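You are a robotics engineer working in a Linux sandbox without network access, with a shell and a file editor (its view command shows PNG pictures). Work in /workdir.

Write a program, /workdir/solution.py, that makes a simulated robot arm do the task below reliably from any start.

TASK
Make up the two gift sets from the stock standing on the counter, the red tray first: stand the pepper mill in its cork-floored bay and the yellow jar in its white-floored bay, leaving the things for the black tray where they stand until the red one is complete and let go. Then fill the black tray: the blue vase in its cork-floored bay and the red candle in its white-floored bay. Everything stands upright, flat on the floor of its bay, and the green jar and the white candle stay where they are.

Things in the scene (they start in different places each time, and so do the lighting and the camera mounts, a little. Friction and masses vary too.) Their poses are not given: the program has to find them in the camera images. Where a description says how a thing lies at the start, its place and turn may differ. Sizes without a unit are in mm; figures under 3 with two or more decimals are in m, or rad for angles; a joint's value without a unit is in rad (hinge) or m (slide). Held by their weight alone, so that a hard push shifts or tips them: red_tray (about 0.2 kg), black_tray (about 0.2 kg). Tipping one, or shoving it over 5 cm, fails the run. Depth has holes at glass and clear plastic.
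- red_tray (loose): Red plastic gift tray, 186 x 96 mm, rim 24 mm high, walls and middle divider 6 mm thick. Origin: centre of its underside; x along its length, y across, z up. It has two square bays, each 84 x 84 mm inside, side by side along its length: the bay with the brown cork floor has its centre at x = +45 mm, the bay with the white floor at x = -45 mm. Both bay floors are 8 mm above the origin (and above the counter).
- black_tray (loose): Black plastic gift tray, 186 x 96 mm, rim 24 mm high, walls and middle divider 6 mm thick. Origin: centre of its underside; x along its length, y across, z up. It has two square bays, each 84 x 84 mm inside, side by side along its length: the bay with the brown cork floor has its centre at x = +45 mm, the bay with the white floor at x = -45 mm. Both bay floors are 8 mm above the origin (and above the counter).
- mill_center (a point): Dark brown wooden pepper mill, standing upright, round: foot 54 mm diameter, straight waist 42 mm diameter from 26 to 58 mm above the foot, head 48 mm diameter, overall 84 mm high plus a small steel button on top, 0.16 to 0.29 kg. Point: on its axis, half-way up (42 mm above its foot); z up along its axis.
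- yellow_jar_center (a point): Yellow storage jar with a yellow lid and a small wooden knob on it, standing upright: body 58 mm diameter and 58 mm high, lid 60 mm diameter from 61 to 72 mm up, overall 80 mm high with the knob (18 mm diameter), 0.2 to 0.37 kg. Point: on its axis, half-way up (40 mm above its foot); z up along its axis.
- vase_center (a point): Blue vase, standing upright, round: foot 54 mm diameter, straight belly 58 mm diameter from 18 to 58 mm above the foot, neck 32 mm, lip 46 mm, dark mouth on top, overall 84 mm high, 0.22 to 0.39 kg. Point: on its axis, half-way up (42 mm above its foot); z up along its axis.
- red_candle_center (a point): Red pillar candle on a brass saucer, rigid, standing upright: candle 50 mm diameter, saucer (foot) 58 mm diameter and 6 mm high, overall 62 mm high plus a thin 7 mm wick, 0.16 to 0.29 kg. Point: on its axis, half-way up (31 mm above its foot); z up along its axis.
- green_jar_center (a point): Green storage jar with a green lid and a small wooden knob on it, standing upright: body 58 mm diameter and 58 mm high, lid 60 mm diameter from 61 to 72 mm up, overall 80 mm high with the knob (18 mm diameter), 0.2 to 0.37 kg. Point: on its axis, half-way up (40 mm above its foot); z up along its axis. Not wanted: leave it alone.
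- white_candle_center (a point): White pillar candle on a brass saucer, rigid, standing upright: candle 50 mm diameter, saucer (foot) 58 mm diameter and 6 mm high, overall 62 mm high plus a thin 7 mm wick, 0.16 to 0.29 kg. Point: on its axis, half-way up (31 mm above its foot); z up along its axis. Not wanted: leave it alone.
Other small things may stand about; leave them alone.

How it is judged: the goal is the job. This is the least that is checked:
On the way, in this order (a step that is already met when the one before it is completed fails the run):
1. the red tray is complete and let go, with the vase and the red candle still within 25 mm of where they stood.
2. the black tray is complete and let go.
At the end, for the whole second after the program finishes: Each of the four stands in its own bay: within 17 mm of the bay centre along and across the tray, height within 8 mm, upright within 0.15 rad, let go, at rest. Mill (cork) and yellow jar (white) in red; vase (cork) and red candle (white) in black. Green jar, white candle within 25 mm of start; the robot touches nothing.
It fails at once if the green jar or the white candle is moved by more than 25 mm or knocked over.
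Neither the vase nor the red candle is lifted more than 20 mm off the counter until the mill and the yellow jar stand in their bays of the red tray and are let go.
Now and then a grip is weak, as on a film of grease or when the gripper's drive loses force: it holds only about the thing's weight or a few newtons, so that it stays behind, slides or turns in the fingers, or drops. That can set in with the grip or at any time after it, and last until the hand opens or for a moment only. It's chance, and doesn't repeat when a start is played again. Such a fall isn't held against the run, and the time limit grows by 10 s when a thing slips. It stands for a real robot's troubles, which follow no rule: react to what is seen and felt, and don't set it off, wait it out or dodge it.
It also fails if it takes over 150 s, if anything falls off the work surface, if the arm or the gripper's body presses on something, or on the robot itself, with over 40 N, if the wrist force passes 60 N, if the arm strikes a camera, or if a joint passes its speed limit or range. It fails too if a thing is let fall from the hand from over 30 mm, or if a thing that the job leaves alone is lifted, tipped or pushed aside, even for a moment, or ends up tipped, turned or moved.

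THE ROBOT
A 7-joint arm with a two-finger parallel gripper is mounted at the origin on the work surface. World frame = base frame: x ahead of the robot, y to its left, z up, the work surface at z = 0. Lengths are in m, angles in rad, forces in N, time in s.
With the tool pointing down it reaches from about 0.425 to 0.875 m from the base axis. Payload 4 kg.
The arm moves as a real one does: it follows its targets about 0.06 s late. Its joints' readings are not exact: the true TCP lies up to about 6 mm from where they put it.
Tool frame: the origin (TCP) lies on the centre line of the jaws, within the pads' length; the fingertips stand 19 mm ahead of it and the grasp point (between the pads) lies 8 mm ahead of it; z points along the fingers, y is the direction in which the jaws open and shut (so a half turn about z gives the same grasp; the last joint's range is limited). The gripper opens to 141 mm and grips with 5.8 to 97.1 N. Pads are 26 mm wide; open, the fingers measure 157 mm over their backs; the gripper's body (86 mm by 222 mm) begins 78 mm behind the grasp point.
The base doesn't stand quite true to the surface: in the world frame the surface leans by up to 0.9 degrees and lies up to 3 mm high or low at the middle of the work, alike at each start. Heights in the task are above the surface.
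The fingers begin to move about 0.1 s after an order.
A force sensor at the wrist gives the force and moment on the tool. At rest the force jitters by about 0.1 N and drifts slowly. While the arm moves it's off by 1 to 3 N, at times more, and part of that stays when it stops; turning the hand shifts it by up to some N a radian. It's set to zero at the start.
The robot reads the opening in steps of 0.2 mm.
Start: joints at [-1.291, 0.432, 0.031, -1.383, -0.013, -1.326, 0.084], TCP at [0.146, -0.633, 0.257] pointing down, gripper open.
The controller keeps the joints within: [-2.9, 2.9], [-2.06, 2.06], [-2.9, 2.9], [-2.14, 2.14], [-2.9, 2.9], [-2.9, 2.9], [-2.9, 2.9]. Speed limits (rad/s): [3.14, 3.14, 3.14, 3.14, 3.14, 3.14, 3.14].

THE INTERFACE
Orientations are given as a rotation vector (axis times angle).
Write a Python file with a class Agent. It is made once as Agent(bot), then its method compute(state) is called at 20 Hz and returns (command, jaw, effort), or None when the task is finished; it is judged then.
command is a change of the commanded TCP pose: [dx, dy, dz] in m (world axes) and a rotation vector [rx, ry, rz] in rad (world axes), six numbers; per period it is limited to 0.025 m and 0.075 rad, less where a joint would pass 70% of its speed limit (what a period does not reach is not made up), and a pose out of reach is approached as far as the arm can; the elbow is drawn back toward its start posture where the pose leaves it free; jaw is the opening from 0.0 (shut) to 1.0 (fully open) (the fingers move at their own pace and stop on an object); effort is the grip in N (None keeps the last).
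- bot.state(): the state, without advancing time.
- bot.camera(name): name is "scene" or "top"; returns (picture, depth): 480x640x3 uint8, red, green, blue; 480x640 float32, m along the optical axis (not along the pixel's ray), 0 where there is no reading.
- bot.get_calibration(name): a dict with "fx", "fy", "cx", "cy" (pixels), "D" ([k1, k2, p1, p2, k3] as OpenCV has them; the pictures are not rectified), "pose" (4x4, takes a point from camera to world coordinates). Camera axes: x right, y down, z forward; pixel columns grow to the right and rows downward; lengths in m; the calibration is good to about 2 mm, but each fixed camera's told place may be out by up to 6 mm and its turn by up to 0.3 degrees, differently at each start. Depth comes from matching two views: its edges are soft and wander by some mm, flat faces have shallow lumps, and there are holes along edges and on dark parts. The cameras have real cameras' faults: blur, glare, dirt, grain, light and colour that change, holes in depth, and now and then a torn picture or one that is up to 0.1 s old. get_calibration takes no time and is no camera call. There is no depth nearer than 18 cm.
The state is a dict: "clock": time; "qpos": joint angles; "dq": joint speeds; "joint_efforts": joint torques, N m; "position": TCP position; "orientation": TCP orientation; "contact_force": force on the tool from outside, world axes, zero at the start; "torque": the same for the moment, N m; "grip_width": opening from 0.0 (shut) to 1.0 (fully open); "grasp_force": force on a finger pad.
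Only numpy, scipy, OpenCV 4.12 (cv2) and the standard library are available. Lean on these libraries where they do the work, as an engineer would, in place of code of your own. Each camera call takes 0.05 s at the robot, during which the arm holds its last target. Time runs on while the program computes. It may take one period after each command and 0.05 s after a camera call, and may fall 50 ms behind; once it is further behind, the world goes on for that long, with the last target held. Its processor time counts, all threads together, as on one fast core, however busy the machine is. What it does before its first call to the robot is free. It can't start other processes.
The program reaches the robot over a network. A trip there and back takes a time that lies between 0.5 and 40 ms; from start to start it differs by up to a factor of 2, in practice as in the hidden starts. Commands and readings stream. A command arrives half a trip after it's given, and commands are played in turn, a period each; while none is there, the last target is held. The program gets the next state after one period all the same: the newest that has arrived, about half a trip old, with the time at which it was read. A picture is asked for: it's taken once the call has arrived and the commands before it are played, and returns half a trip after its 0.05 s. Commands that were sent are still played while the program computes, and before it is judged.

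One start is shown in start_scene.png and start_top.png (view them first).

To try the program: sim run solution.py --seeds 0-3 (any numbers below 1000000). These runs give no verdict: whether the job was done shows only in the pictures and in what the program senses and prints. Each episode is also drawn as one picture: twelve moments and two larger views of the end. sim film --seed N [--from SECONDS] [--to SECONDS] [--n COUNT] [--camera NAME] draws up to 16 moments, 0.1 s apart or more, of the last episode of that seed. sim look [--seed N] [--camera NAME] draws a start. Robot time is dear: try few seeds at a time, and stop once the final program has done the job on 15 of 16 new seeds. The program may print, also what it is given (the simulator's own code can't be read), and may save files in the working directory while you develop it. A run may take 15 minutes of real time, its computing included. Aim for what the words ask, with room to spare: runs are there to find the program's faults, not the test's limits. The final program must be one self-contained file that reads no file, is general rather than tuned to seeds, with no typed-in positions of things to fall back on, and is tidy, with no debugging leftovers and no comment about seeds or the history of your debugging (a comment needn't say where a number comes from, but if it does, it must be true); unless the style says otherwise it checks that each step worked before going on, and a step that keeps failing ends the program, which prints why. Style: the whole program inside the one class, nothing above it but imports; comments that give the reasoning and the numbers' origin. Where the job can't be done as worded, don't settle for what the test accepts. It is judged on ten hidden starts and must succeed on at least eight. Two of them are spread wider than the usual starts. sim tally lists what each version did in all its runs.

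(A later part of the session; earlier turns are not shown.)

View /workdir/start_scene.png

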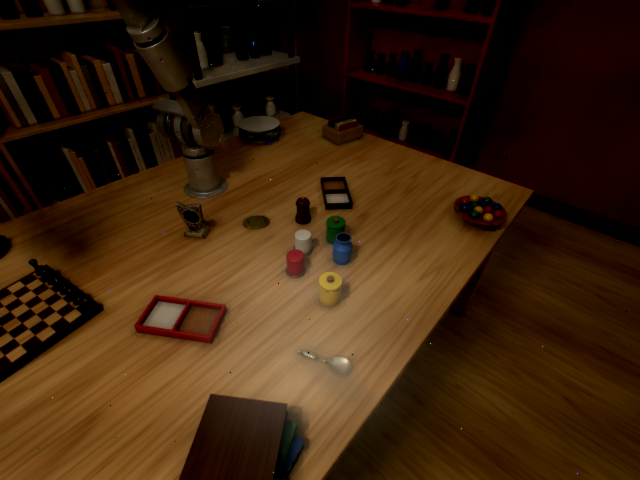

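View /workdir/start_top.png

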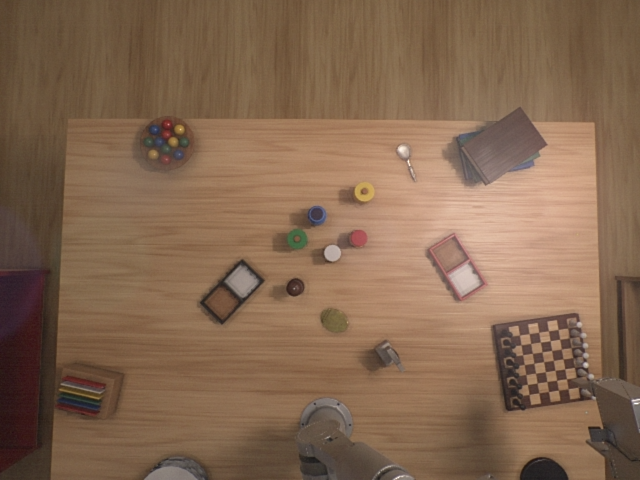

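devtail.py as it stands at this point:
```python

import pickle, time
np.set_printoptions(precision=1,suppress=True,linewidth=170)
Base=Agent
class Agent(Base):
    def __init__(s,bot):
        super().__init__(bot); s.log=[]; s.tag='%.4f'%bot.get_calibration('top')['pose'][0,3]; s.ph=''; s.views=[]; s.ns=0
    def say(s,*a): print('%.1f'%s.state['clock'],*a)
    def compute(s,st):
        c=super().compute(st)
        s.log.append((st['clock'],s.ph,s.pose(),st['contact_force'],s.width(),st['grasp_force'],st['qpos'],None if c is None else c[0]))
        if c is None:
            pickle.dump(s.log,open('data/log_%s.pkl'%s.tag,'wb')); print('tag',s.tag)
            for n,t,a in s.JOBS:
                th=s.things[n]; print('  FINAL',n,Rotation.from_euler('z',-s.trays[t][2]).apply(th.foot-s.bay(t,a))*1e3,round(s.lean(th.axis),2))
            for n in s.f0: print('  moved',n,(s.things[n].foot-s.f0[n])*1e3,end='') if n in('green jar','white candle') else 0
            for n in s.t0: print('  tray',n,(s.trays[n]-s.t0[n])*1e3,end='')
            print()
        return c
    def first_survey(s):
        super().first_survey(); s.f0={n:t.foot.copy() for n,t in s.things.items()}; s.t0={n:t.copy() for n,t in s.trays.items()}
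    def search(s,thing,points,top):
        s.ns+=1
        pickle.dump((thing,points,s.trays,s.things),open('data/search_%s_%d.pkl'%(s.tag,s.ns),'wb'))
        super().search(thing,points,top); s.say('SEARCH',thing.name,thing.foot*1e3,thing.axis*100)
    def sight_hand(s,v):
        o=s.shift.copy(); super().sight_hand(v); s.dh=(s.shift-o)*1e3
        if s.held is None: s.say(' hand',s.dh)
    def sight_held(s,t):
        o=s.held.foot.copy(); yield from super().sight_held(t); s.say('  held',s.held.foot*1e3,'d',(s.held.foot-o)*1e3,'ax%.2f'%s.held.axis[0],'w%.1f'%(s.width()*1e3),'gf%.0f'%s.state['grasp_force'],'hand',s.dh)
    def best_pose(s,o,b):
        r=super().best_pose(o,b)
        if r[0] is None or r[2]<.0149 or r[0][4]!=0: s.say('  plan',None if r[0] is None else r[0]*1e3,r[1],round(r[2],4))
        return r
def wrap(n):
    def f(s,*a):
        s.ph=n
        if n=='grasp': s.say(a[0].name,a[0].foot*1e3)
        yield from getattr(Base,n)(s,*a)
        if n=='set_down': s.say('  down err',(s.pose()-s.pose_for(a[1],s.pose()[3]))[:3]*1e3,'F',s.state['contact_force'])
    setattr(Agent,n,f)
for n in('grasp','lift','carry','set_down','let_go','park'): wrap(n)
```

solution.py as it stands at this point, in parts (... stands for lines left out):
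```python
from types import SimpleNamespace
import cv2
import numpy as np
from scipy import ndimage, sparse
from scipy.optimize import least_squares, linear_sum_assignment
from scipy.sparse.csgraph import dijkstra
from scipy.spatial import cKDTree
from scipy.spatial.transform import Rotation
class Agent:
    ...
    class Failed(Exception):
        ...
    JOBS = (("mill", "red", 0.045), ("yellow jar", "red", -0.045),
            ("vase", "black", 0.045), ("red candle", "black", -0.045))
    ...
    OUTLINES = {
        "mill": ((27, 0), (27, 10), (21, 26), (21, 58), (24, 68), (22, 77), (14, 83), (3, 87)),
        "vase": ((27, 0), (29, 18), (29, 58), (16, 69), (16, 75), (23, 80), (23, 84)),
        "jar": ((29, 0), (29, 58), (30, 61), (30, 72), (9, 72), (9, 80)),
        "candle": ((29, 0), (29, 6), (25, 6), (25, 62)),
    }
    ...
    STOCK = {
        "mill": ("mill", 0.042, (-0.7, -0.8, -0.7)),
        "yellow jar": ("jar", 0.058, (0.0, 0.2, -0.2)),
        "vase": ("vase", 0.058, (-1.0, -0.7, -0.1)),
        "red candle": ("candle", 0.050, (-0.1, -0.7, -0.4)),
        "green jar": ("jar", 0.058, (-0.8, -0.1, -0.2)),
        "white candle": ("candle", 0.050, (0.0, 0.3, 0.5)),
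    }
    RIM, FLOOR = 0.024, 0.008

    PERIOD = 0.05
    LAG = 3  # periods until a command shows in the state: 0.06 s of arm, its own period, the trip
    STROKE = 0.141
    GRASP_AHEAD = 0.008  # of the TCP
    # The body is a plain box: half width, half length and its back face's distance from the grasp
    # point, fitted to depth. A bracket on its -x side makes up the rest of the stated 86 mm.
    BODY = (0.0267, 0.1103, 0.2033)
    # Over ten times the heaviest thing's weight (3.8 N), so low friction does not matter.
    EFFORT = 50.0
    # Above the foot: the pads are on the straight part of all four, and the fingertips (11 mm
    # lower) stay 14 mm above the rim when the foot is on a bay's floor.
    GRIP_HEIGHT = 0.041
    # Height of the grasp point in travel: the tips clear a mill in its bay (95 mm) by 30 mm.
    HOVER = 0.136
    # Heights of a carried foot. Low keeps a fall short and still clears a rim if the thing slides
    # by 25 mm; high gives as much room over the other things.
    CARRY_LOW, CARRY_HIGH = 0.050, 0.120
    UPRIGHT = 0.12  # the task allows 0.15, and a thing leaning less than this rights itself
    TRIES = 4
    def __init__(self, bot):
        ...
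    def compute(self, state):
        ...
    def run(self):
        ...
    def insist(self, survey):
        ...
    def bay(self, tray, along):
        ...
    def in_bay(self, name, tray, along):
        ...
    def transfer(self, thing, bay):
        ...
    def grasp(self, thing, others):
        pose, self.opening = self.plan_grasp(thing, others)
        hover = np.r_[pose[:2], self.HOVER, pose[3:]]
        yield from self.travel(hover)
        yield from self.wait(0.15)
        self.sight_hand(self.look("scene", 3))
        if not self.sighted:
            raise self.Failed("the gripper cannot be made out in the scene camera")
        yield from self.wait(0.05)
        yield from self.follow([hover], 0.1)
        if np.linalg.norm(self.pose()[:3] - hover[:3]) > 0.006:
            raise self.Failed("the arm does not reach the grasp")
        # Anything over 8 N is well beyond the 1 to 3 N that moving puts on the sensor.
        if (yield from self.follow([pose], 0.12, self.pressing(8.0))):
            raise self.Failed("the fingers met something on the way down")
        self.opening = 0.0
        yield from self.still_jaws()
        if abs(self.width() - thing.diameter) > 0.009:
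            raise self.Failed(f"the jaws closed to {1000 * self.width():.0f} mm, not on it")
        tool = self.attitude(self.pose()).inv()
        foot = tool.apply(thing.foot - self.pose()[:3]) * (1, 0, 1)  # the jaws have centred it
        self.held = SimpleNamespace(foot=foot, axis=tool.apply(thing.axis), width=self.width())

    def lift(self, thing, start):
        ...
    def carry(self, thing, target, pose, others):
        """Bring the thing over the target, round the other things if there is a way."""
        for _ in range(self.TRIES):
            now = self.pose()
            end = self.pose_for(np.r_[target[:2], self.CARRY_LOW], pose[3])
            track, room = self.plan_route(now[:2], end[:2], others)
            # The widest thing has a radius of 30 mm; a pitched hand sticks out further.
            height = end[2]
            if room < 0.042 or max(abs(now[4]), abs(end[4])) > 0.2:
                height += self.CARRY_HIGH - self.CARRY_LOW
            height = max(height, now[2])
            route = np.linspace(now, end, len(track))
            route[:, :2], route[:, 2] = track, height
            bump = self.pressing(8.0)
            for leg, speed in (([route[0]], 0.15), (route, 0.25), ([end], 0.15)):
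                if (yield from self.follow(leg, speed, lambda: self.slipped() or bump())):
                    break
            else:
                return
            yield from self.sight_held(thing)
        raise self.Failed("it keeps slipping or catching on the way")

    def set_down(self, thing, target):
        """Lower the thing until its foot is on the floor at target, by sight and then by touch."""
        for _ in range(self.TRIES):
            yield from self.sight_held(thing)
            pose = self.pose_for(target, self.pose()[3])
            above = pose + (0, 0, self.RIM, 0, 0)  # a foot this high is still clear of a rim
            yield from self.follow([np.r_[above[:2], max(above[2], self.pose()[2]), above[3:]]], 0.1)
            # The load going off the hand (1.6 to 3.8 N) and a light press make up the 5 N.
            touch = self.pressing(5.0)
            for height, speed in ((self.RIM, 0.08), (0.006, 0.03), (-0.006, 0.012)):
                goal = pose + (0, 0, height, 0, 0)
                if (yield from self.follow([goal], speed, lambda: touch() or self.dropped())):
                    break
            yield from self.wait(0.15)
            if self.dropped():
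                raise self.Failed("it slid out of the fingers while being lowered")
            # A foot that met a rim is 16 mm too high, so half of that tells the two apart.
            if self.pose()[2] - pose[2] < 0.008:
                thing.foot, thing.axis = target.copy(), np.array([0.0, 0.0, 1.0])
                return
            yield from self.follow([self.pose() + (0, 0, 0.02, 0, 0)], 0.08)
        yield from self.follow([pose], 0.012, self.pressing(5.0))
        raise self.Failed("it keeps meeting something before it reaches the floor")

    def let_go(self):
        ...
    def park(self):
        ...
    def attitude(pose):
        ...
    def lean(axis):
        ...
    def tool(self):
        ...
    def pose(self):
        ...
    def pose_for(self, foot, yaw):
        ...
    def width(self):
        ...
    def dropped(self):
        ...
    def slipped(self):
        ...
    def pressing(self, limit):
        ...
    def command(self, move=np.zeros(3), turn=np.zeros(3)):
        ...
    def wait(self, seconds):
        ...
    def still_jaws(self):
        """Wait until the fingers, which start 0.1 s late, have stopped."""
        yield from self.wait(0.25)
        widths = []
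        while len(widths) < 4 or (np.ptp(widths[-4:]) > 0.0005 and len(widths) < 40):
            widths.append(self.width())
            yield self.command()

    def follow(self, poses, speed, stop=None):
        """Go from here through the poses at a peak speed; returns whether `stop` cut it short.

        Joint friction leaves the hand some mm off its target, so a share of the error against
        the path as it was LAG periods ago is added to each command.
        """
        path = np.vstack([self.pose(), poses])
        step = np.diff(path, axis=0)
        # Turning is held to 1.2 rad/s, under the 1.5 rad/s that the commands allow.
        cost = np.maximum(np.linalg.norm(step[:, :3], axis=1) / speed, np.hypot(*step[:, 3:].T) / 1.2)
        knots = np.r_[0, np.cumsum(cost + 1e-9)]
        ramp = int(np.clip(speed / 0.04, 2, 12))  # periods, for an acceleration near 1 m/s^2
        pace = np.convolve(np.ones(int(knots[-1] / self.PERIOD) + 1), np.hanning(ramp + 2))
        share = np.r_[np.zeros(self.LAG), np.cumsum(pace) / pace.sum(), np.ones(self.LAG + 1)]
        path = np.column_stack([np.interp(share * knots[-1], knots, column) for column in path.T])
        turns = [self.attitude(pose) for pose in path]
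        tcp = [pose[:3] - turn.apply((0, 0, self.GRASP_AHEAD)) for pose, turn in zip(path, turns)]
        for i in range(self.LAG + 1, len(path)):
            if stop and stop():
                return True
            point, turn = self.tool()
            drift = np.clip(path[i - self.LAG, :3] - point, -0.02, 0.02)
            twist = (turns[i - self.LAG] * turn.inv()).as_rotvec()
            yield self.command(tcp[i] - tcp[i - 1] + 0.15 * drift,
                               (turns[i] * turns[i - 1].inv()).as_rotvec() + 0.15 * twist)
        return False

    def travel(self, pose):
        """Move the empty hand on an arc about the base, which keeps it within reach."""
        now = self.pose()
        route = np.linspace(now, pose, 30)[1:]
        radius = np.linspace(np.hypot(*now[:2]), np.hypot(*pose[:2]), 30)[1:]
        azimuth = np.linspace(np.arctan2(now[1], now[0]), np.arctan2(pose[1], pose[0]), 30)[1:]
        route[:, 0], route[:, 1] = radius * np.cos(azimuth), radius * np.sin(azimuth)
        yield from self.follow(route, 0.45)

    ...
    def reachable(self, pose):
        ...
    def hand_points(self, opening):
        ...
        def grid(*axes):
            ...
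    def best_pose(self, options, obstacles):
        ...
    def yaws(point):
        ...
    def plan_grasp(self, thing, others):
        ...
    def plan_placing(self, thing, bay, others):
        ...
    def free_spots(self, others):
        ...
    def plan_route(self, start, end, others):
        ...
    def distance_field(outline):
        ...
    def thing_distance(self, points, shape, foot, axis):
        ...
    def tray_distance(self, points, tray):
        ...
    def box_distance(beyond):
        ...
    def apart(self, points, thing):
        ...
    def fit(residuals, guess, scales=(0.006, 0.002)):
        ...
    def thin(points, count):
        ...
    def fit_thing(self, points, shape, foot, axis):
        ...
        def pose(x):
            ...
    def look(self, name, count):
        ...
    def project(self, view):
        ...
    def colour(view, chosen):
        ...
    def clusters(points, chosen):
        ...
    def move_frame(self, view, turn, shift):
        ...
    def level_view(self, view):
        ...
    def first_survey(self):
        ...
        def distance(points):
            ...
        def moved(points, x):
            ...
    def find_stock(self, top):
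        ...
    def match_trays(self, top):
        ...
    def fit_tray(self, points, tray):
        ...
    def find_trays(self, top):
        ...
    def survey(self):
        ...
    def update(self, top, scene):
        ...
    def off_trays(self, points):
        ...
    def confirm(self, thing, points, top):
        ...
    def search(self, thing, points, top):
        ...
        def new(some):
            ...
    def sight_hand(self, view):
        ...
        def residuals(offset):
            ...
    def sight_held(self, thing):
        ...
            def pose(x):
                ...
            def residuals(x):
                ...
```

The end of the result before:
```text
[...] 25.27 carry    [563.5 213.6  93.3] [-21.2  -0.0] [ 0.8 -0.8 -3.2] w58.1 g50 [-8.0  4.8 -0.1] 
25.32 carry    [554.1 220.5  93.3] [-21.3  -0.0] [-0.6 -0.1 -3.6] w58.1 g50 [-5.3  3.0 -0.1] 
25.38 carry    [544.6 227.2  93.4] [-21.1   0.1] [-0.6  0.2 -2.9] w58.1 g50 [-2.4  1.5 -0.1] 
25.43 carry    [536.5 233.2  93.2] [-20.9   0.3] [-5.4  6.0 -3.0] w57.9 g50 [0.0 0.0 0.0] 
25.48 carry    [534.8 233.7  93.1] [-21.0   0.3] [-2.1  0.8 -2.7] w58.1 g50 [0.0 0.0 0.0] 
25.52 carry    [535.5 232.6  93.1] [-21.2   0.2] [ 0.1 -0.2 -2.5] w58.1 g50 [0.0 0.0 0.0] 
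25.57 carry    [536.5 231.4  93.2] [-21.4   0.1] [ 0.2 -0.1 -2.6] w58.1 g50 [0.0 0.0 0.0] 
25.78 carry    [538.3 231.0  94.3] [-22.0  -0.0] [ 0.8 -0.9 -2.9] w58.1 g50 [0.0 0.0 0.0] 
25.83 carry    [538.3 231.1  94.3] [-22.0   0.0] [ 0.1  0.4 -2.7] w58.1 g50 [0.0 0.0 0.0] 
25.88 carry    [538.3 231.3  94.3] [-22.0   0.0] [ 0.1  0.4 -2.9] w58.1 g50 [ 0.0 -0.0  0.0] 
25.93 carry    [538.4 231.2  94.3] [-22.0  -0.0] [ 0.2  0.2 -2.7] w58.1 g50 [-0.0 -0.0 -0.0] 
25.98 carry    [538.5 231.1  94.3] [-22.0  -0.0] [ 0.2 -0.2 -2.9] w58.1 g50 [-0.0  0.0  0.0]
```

```bash
cd /workdir; python3 - <<'E'
import pickle,numpy as np
for tag in('0.4882','0.4741','0.4629'):
    L=pickle.load(open('data/log_%s.pkl'%tag,'rb'))[:-1]
    v=np.diff([l[2][2] for l in L]);c=np.array([l[7][2] for l in L])[:-1]
    A=np.stack([c[6-k:len(c)-k] for k in range(6)],1);print(np.linalg.lstsq(A,v[6:],rcond=None)[0].round(2))
s=open('solution.py').read()
a=s.index("    def follow(");b=s.index("    def travel(")
s=s[:a]+'''    def follow(self, poses, speed, stop=None, settle=False):
        """Go from here through the poses at a peak speed; returns whether `stop` cut it short.

        The base joint has backlash worth about 4 mm either way, in which the arm coasts and
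        rattles if it is jerked. So the speed is ramped, and errors are pulled in at no more than
        8 mm/s: across the path while moving and, with `settle`, until the hand is within 2 mm.
        """
        path = np.vstack([self.pose(), poses])
        step = np.diff(path, axis=0)
        # Turning is held to 1.2 rad/s, under the 1.5 rad/s that the commands allow.
        cost = np.maximum(np.linalg.norm(step[:, :3], axis=1) / speed, np.hypot(*step[:, 3:].T) / 1.2)
        knots = np.r_[0, np.cumsum(cost + 1e-9)]
        ramp = int(np.clip(speed / 0.018, 2, 16))  # periods, for an acceleration near 1 m/s^2
        pace = np.convolve(np.ones(int(knots[-1] / self.PERIOD) + 1), np.hanning(ramp + 2)[1:-1])
        share = np.r_[np.zeros(self.LAG), np.cumsum(pace) / pace.sum(), np.ones(self.LAG + 24 * settle)]
        path = np.column_stack([np.interp(share * knots[-1], knots, column) for column in path.T])
        turns = [self.attitude(pose) for pose in path]
        tcp = [pose[:3] - turn.apply((0, 0, self.GRASP_AHEAD)) for pose, turn in zip(path, turns)]
        for i in range(self.LAG, len(path)):
            if stop and stop():
                return True
            point, turn = self.tool()
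            error = path[i - self.LAG, :3] - point
            heading = path[i, :3] - path[i - self.LAG, :3]
            if heading.any():
                error -= heading * (error @ heading) / (heading @ heading)
            elif i > len(pace) and np.linalg.norm(error) < 0.002:
                break
            pull = error * min(0.12, 0.0004 / max(np.linalg.norm(error), 1e-9))
            twist = 0.04 * (turns[i - self.LAG] * turn.inv()).as_rotvec()
            yield self.command(tcp[i] - tcp[i - 1] + pull, (turns[i] * turns[i - 1].inv()).as_rotvec() + twist)
        return False

'''+s[b:]
s=s.replace("LAG = 3  # periods until a command shows in the state: 0.06 s of arm, its own period, the trip","LAG = 3  # periods until a command shows in the state: 0.06 s of arm, its own period, the trip")
s=s.replace('''        yield from self.follow([hover], 0.1)
        if np.linalg.norm(self.pose()[:3] - hover[:3]) > 0.006:''','''        yield from self.follow([hover], 0.02, settle=True)
        if np.linalg.norm(self.pose()[:3] - hover[:3]) > 0.008:''')
s=s.replace('''            above = pose + (0, 0, self.RIM, 0, 0)  # a foot this high is still clear of a rim
            yield from self.follow([np.r_[above[:2], max(above[2], self.pose()[2]), above[3:]]], 0.1)
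''','''            # A foot one rim's height above its floor is still clear of the rim.
            above = np.r_[pose[:2], max(pose[2] + self.RIM, self.pose()[2]), pose[3:]]
            yield from self.follow([above], 0.02, self.dropped, settle=True)
''')
s=s.replace("bump = self.pressing(8.0)","bump = self.pressing(10.0)")
s=s.replace('''            for leg, speed in (([route[0]], 0.15), (route, 0.25), ([end], 0.15)):
                if (yield''','''            for leg, speed in (([route[0]], 0.15), (route, 0.25), ([end], 0.15)):
                if len(leg) == 1 and abs(leg[0][2] - self.pose()[2]) < 0.008:
                    continue
                if (yield''')
s=s.replace("""(11 mm
    # lower) stay 14 mm above""","""(11 mm
    # lower) stay 11 mm above""").replace("GRIP_HEIGHT = 0.041","GRIP_HEIGHT = 0.038")
open('solution.py','w').write(s)
E
cat solution.py devtail.py > dev.py; sim run dev.py --seeds 4-9
```

```text
[ 0.    0.55  0.49 -0.01  0.08 -0.1 ]
[ 0.02  0.54  0.46 -0.    0.11 -0.12]
[ 0.02  0.53  0.45  0.03  0.08 -0.1 ]
seed 4: ran (66.93 s, 1.18 s of it while the program computed)
  peaks (forces smoothed over 0.04 s; joint_speed as a share of its limit): {'wrist_N': 18.3, 'joint_speed': 0.47}
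  printed:
    1.3 mill [685.7 147.5  -1.1]
    4.7  hand [-2.4 -4.1  7.5]
    8.6   held [-3.3 -0.9 37.1] d [-0.4 -0.9 -0.7] ax0.01 w44.5 gf50 hand [ 1.2 -1.5  0.2]
    8.6   plan [ 498.1  272.5   45.1 1596.1    0. ] 0.07200000000000001 0.0123
    10.6   held [-5.5 -0.3 38.7] d [-2.2  0.6  1.7] ax0.02 w44.5 gf50 hand [ 0.2  0.9 -0.3]
    13.6   down err [-0.  -0.1 -3.1] F [0.8 1.1 7.5]
    17.8 yellow jar [546.2  41.8  -0.1]
    20.2  hand [-2.4 -0.7  1.1]
    23.8   held [ 2.4 -1.5 36.9] d [ 1.8 -1.5 -1.2] ax-0.03 w58.1 gf50 hand [-0.1  1.  -0.4]
    23.8   plan [573.8 310.7  44.9 297.8   0. ] 0.088 0.0147
    26.1   held [-2.7  3.7 36.8] d [-5.2  5.2 -0.1] ax0.04 w58.1 gf50 hand [ 1.1 -0.9 -0.1]
    29.0   down err [0.1 0.  0.2] F [0.5 0.5 6.5]
    33.3 vase [ 552.1 -116.4    0.3]
    36.1  hand [-1.7  0.6  0.9]
    39.7   held [-1.8  1.3 37.2] d [-2.5  1.3 -0.3] ax0.06 w57.5 gf50 hand [-0.1  0.1 -0.5]
    42.6   held [ 5.6 -0.2 38.3] d [ 7.4 -1.5  1.1] ax-0.06 w57.5 gf50 hand [0.8 1.1 0.5]
    45.4   down err [ 2.2  1.4 -1.4] F [0.2 2.2 5.1]
    49.6 red candle [479.5 112.9   0. ]
    52.4  hand [ 0.9 -1.5 -0.7]
    56.3   held [ 1.4 -0.9 37.1] d [ 0.5 -0.9 -0.5] ax-0.02 w49.4 gf50 hand [-0.5  0.8 -0.3]
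    56.3   plan [  485.   -356.5    45.1 -1434.5     0. ] 0.08 0.0131
    59.3   held [ 2.9  0.9 37.5] d [1.5 1.8 0.5] ax-0.02 w49.4 gf50 hand [-1.   0.7  0.6]
    61.6   down err [ 0.1 -0.2 -0.3] F [-3.7  2.9 14.9]
    Both trays are complete.
    tag 0.4654
      FINAL mill [-2.3 -2.9 -2.1] 0.0
      FINAL yellow jar [-4.7 -3.6 -0.5] 0.0
      FINAL vase [-3.9 -0.3 -0.4] 0.0
      FINAL red candle [ 0.7 -0.4 -0. ] 0.0
      moved green jar [ 0.1 -0.2  0. ]  moved white candle [-0.1  0.6  0.1]  tray black [-0.1 -0.2 -3.1]  tray red [-0.3 -0.  -0.5]
seed 5: ran (70.26 s, 1.14 s of it while the program computed)
  peaks (forces smoothed over 0.04 s; joint_speed as a share of its limit): {'wrist_N': 10.88, 'joint_speed': 0.51}
  printed:
    1.3 mill [449.1 183.5  -1.3]
    4.6  hand [ 0.8 -4.1  3.5]
    8.7   held [-1.7 -1.  37. ] d [-2.3 -1.  -0.6] ax-0.00 w44.5 gf50 hand [-0.3 -1.  -0.7]
    8.7   plan [ 489.4 -463.7   45.  -956.5    0. ] 0.07200000000000001 0.0134
    12.7   held [ 1.1  1.  37.1] d [2.8 2.  0.1] ax-0.01 w44.5 gf50 hand [-2.7 -2.2  2.8]
    15.6   down err [ 0.5 -0.1 -1.1] F [-1.8  2.7  9.1]
    19.5 yellow jar [576.6 197.9  -0.6]
    22.8  hand [ 3.2  2.9 -3.3]
    26.6   held [ 5.6 -0.1 38.2] d [ 2.6 -0.1 -0. ] ax-0.02 w57.9 gf50 hand [ 0.4 -0.3 -0.1]
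    26.6   plan [ 465.2 -370.    46.2 -873.7    0. ] 0.088 0.0137
    30.1   held [ 6.8  2.1 38. ] d [ 1.2  2.2 -0.2] ax-0.00 w57.9 gf50 hand [-1.6 -1.2  3.2]
    32.4   down err [ 0.2 -0.2  0.6] F [-1.3  0.7  7.3]
    36.3 vase [656.7 -98.4  -0.2]
    38.7  hand [-0.3 -1.5 -1.4]
    42.5   held [-1.6 -0.  37.3] d [-2.6 -0.  -0.7] ax0.03 w57.5 gf50 hand [ 0.2  0.4 -0.3]
    42.5   plan [ 498.9  399.5   45.3 1673.1    0. ] 0.088 0.0138
    46.0   held [ 5.7  1.6 37.7] d [7.3 1.7 0.4] ax-0.09 w57.5 gf50 hand [ 2.7  0.5 -1.2]
    48.8   down err [ 0.4 -0.  -0.1] F [-1.7 -1.4  6.1]
    52.7 red candle [448.9  36.2  -1. ]
    55.0  hand [-2.1  0.4  2. ]
    58.5   held [ 0.8  0.9 37.1] d [ 0.9  0.9 -0.4] ax-0.01 w49.4 gf50 hand [-0.4  0.2 -1.1]
    58.5   plan [ 585.1  422.9   45.1 2327.2    0. ] 0.08 0.0123
    61.8   held [-0.6  0.2 35.7] d [-1.4 -0.7 -1.4] ax0.03 w49.4 gf50 hand [ 2.4  2.9 -1.4]
    64.6   down err [ 0.   0.2 -0.4] F [-1.2 -0.9  4.1]
    Both trays are complete.
    tag 0.4747
      FINAL mill [-0.4  1.1 -1.3] 0.0
      FINAL yellow jar [ 0.5 -0.9  0.1] 0.0
      FINAL vase [2.2 2.  0.1] 0.0
      FINAL red candle [-0.8  0.8 -0.6] 0.0
      moved white candle [ 0.5  0.1 -0.1]  moved green jar [0.3 0.3 0.1]  tray black [-0.2 -0.2  2.2]  tray red [ 0.  -0.1 -1.5]
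seed 6: ran (67.22 s, 1.17 s of it while the program computed)
  peaks (forces smoothed over 0.04 s; joint_speed as a share of its limit): {'wrist_N': 15.13, 'joint_speed': 0.33}
  printed:
    1.3 mill [715.9 -21.6  -0.8]
    4.3  hand [ 1.8 -6.1  7.4]
    9.0   held [ 1.4 -1.1 37.9] d [ 0.7 -1.1  0.5] ax-0.01 w44.7 gf50 hand [0.5 1.2 0. ]
    9.0   plan [  674.9   218.9    45.9 -1288.3     0. ] 0.07200000000000001 0.0143
    11.2   held [-0.3 -2.4 38.4] d [-1.7 -1.3  0.5] ax0.00 w44.7 gf50 hand [ 0.6 -1.9  0.6]
    14.0   down err [ 0.2  0.3 -1.6] F [-2.3 -0.3  8.1]
    19.4 yellow jar [424.6  -3.3   0.2]
    21.7  hand [-0.3  2.1 -2.1]
    25.2   held [ 0.6 -1.7 39.2] d [ 0.5 -1.7  1.2] ax-0.02 w58.5 gf24 hand [ 0.5 -0.4  1.1]
    27.9   held [-0.1 -0.5 47.6] d [-0.7  1.2  8.4] ax0.00 w58.1 gf50 hand [0.4 1.7 0.2]
    30.1   down err [ 0.1  0.4 -1.2] F [-3.9 -0.7 11.3]
    34.9 vase [555.  126.    0.1]
    37.1  hand [-0.4 -0.8 -0.4]
    40.7   held [-1.4 -0.6 38.5] d [-1.7 -0.6  0.8] ax0.03 w57.5 gf50 hand [ 0.5 -0.   0.3]
    40.7   plan [  503.3  -345.7    46.5 -1299.7     0. ] 0.088 0.014
    44.5   held [-0.7 -0.8 38. ] d [ 0.7 -0.3 -0.5] ax0.02 w57.5 gf50 hand [-1.9  0.5 -0.9]
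    47.0   down err [1.6 2.  0. ] F [-2.4  2.8 10.1]
    51.0 red candle [627.2 -26.2  -0.4]
    53.6  hand [ 0.9 -0.6  1. ]
    57.2   held [ 0.2  1.1 38.6] d [-0.5  1.1 -0.7] ax0.01 w49.4 gf50 hand [ 0.2  0.1 -0.3]
    57.2   plan [  460.1  -265.4    46.6 -1025.1     0. ] 0.08 0.0142
    59.6   held [ 1.  -0.9 38.3] d [ 0.8 -1.9 -0.3] ax-0.01 w49.4 gf50 hand [-0.7  0.3 -1.2]
    61.8   down err [ 0.   0.  -0.2] F [-1.5  1.6  6.7]
    Both trays are complete.
    tag 0.5016
      FINAL mill [-0.8  3.5 -1. ] 0.0
      FINAL yellow jar [ 1.5 -0.2 -0.4] 0.0
      FINAL vase [ 0.4  1.8 -0.2] 0.0
      FINAL red candle [ 0.1 -0.9 -0.7] 0.0
      moved white candle [-0.1 -0.4 -0.1]  moved green jar [-0.3 -0.1 -0.1]  tray black [-0.4 -0.2  2.5]  tray red [  0.1   0.7 -18.2]
seed 7: ran (66.93 s, 1.44 s of it while the program computed)
  peaks (forces smoothed over 0.04 s; joint_speed as a share of its limit): {'wrist_N': 10.03, 'joint_speed': 0.53}
  printed:
    1.6 mill [462.5  89.1  -1. ]
    4.6  hand [-1.6  2.8  5. ]
    8.5   held [-0.1  0.2 36.5] d [-0.8  0.2 -1.1] ax0.02 w44.5 gf50 hand [-1.1 -0.  -0.8]
    8.5   plan [  421.7  -236.9    44.5 -1012.1     0. ] 0.07200000000000001 0.0131
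    11.0   held [ 0.2 -0.  37.5] d [ 0.3 -0.2  1. ] ax0.01 w44.5 gf50 hand [-2.8 -1.   1.1]
    13.3   down err [-0.  -0.1 -0.9] F [-0.1  0.5  9.3]
    17.6 yellow jar [580.6  49.2   0.4]
    20.2  hand [3.2 0.3 0. ]
    23.7   held [ 1.1 -0.6 39.5] d [ 0.3 -0.6  0.5] ax-0.02 w57.9 gf50 hand [-0.2 -0.7 -0.4]
    26.0   held [-0.8  0.2 38. ] d [-1.9  0.8 -1.5] ax0.02 w57.9 gf50 hand [-1.   1.6  0.2]
    28.2   down err [0.  0.1 0.8] F [0.2 0.2 5.5]
    32.5 vase [667.7 -93.9   0.2]
    34.9  hand [-0.1 -3.9 -0.5]
    39.0   held [-0.2 -0.1 36.6] d [-0.9 -0.1 -0.3] ax0.02 w57.5 gf50 hand [0.3 1.2 0.4]
    39.0   plan [ 552.1  396.2   44.6 2122.2    0. ] 0.088 0.0124
    42.5   held [ 0.9  5.5 36.9] d [1.1 5.6 0.3] ax0.02 w57.5 gf50 hand [1.1 2.  0.2]
    45.3   down err [ 0.6 -0.1 -0. ] F [-2.6 -1.4  6.2]
    49.5 red candle [569.9 -47.7  -0.3]
    52.1  hand [-1.1 -1.4  0.5]
    55.6   held [-0.3 -0.9 35.6] d [-0.7 -0.9 -1.6] ax-0.00 w49.4 gf50 hand [ 0.   0.2 -0.4]
    55.6   plan [ 590.3  314.2   43.6 -610.     0. ] 0.08 0.0108
    58.2   held [-1.2 -1.4 36.2] d [-1.  -0.6  0.6] ax0.04 w49.4 gf50 hand [2.2 2.9 0.4]
    60.8   down err [ 0.1  0.  -0.5] F [-2.7 -0.7  8.8]
    Both trays are complete.
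    tag 0.4621
      FINAL mill [ 0.2  0.1 -0.5] 0.0
      FINAL yellow jar [ 2.2 -1.  -0.1] 0.0
      FINAL vase [-0.   0.3  0.2] 0.0
      FINAL red candle [-1.9 -0.9 -0.9] 0.0
      moved white candle [-1.  -0.8  0.6]  moved green jar [-0.1 -0.1 -0. ]  tray black [ 0.1  0.7 -3.3]  tray red [ 0.  -0.1  1.4]
seed 8: ran (68.51 s, 1.12 s of it while the program computed)
  peaks (forces smoothed over 0.04 s; joint_speed as a share of its limit): {'wrist_N': 11.48, 'joint_speed': 0.33}
  printed:
    1.2 mill [ 671.9 -127.7   -1.3]
    4.0  hand [ 2.3 -5.8 -0.2]
    8.5   held [-0.5  0.5 34. ] d [-1.   0.5 -1.5] ax-0.01 w44.7 gf49 hand [ 0.6 -0.2 -0.3]
    8.5   plan [ 490.5  349.5   42.  -780.1    0. ] 0.07200000000000001 0.0114
    12.5   held [-2.9 -8.1 33.6] d [-2.3 -8.6 -0.4] ax0.02 w44.7 gf49 hand [-2.7 -2.1 -2.3]
    14.7   down err [0.  0.  0.1] F [-1.4 -0.5  6. ]
    19.7 yellow jar [633.1 -32.5  -0.7]
    22.4  hand [2.8 3.  2.2]
    26.0   held [ 0.  -0.  35.5] d [-0.3 -0.  -0.6] ax-0.00 w58.1 gf50 hand [ 0.7  0.1 -0.5]
    26.0   plan [  510.7   261.8    43.5 -1326.3     0. ] 0.088 0.0137
    28.7   held [-2.1 -0.1 35.1] d [-2.1 -0.1 -0.5] ax0.03 w58.1 gf50 hand [ 1.5  2.3 -1.1]
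    31.1   down err [0.  0.1 0.3] F [-2.3 -0.6  9.1]
    36.5 vase [488.4 -88.7  -0.3]
    39.1  hand [-2.3 -2.3  1.5]
    42.8   held [-1.  -0.7 35.8] d [-1.1 -0.7 -1.6] ax0.01 w57.5 gf46 hand [-0.4 -0.4 -0.8]
    42.8   plan [ 588.6 -314.1   43.8 -788.7    0. ] 0.088 0.013
    45.2   held [-0.2 -0.4 35.9] d [0.7 0.3 0. ] ax0.01 w57.5 gf46 hand [-1.1  0.4  1.4]
    47.6   down err [ 0.5 -0.5  0.2] F [-0.6  0.3  3.5]
    51.8 red candle [576.1  44.7   0.4]
    54.5  hand [ 2.7  1.1 -1.4]
    58.3   held [ 1.9 -1.5 39.9] d [ 1.3 -1.5  1.9] ax-0.02 w49.4 gf50 hand [-0.1 -0.5  0.1]
    60.6   held [ 0.8 -0.7 38.7] d [-1.1  0.7 -1.1] ax-0.01 w49.4 gf50 hand [-2.1 -0.1  1.2]
    63.0   down err [ 0.2 -0.  -0.2] F [-1.8  1.2  9.8]
    Both trays are complete.
    tag 0.4942
      FINAL mill [-1.2 -3.1 -2.1] 0.0
      FINAL yellow jar [-1.5 -1.6 -0.2] 0.0
      FINAL vase [ 1.  -0.7 -0.2] 0.0
      FINAL red candle [ 0.7 -1.   0.2] 0.0
      moved white candle [-0.2 -1.6 -0.2]  moved green jar [ 0.2  0.1 -0.5]  tray black [-0.   0.   5.7]  tray red [ 0.  -0.  -1.5]
seed 9: ran (67.48 s, 1.59 s of it while the program computed)
  peaks (forces smoothed over 0.04 s; joint_speed as a share of its limit): {'wrist_N': 16.36, 'joint_speed': 0.31}
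  printed:
    1.8 mill [695.7  14.9  -1.1]
    4.9  hand [-4.4 -3.3  5.5]
    9.4   held [ 0.8 -2.7 41.8] d [ 0.  -2.7  3.1] ax0.01 w44.9 gf50 hand [0.8 1.5 0.2]
    12.2   held [ 2.8 -0.8 40.5] d [ 2.   1.9 -1.3] ax-0.05 w44.9 gf50 hand [-1.3  1.3 -2.3]
    14.5   down err [ 0.2 -0.1  0.1] F [-1.1  0.8  9.4]
    18.6 yellow jar [475.3 117.8  -0.2]
    21.4  hand [ 1.8 -0.2  1.8]
    24.9   held [ 0.4 -1.2 35.9] d [-0.  -1.2 -1.7] ax0.01 w58.1 gf50 hand [-0.   1.4 -0.7]
    24.9   plan [  427.5  -343.5    43.9 -1275.5     0. ] 0.088 0.0143
    28.6   held [ 0.4  0.1 37.3] d [0.  1.3 1.4] ax-0.01 w58.1 gf50 hand [-2.5 -1.8 -1.2]
    31.1   down err [ 0.1  0.1 -0.2] F [-3.6  3.1 13.1]
    35.0 vase [ 486.  -108.3    0.1]
    37.2  hand [ 1.1 -1.2  1.1]
    41.0   held [ 0.7 -2.9 35.4] d [-0.  -2.9 -2. ] ax0.02 w57.5 gf50 hand [-0.3  0.6 -0.6]
    41.0   plan [ 444.7  360.8   43.4 1286.4    0. ] 0.088 0.0124
    44.1   held [ 1.9  1.2 37.8] d [1.2 4.1 2.4] ax0.04 w57.5 gf50 hand [ 7.  -1.1  2.7]
    47.0   down err [ 0.   0.1 -0.1] F [-0.9  0.4  6.4]
    50.9 red candle [643.  130.9  -0.8]
    53.3  hand [-5.7  1.6 -0.4]
    57.0   held [ 1.4 -1.  35.4] d [ 1.  -1.  -1.7] ax-0.04 w49.4 gf50 hand [0.6 0.3 0.1]
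    57.0   plan [ 518.7  317.1   43.4 -251.9    0. ] 0.08 0.0115
    59.0   held [-0.1 -0.4 36.3] d [-1.5  0.6  0.9] ax0.02 w49.4 gf50 hand [-0.3  3.   0.5]
    61.7   down err [ 0.1 -0.  -1. ] F [-1.6 -0.2  5.2]
    Both trays are complete.
    tag 0.4741
      FINAL mill [ 2.4 -1.9 -0.9] 0.0
      FINAL yellow jar [ 0.3 -0.2 -0.7] 0.0
      FINAL vase [ 5.4 -3.1  0.9] 0.0
      FINAL red candle [-3.4 -2.5 -0.2] 0.0
      moved white candle [-0.2  0.   0.6]  moved green jar [-0.1 -0.1 -0.1]  tray black [-0.8  1.   2.4]  tray red [ 0.3 -0.1  4.6]
seed 4 drawn, picture: /workdir/pics/film_20_4.png
seed 5 drawn, picture: /workdir/pics/film_20_5.png
seed 6 drawn, picture: /workdir/pics/film_20_6.png
seed 7 drawn, picture: /workdir/pics/film_20_7.png
seed 8 drawn, picture: /workdir/pics/film_20_8.png
seed 9 drawn, picture: /workdir/pics/film_20_9.png
6 run
```

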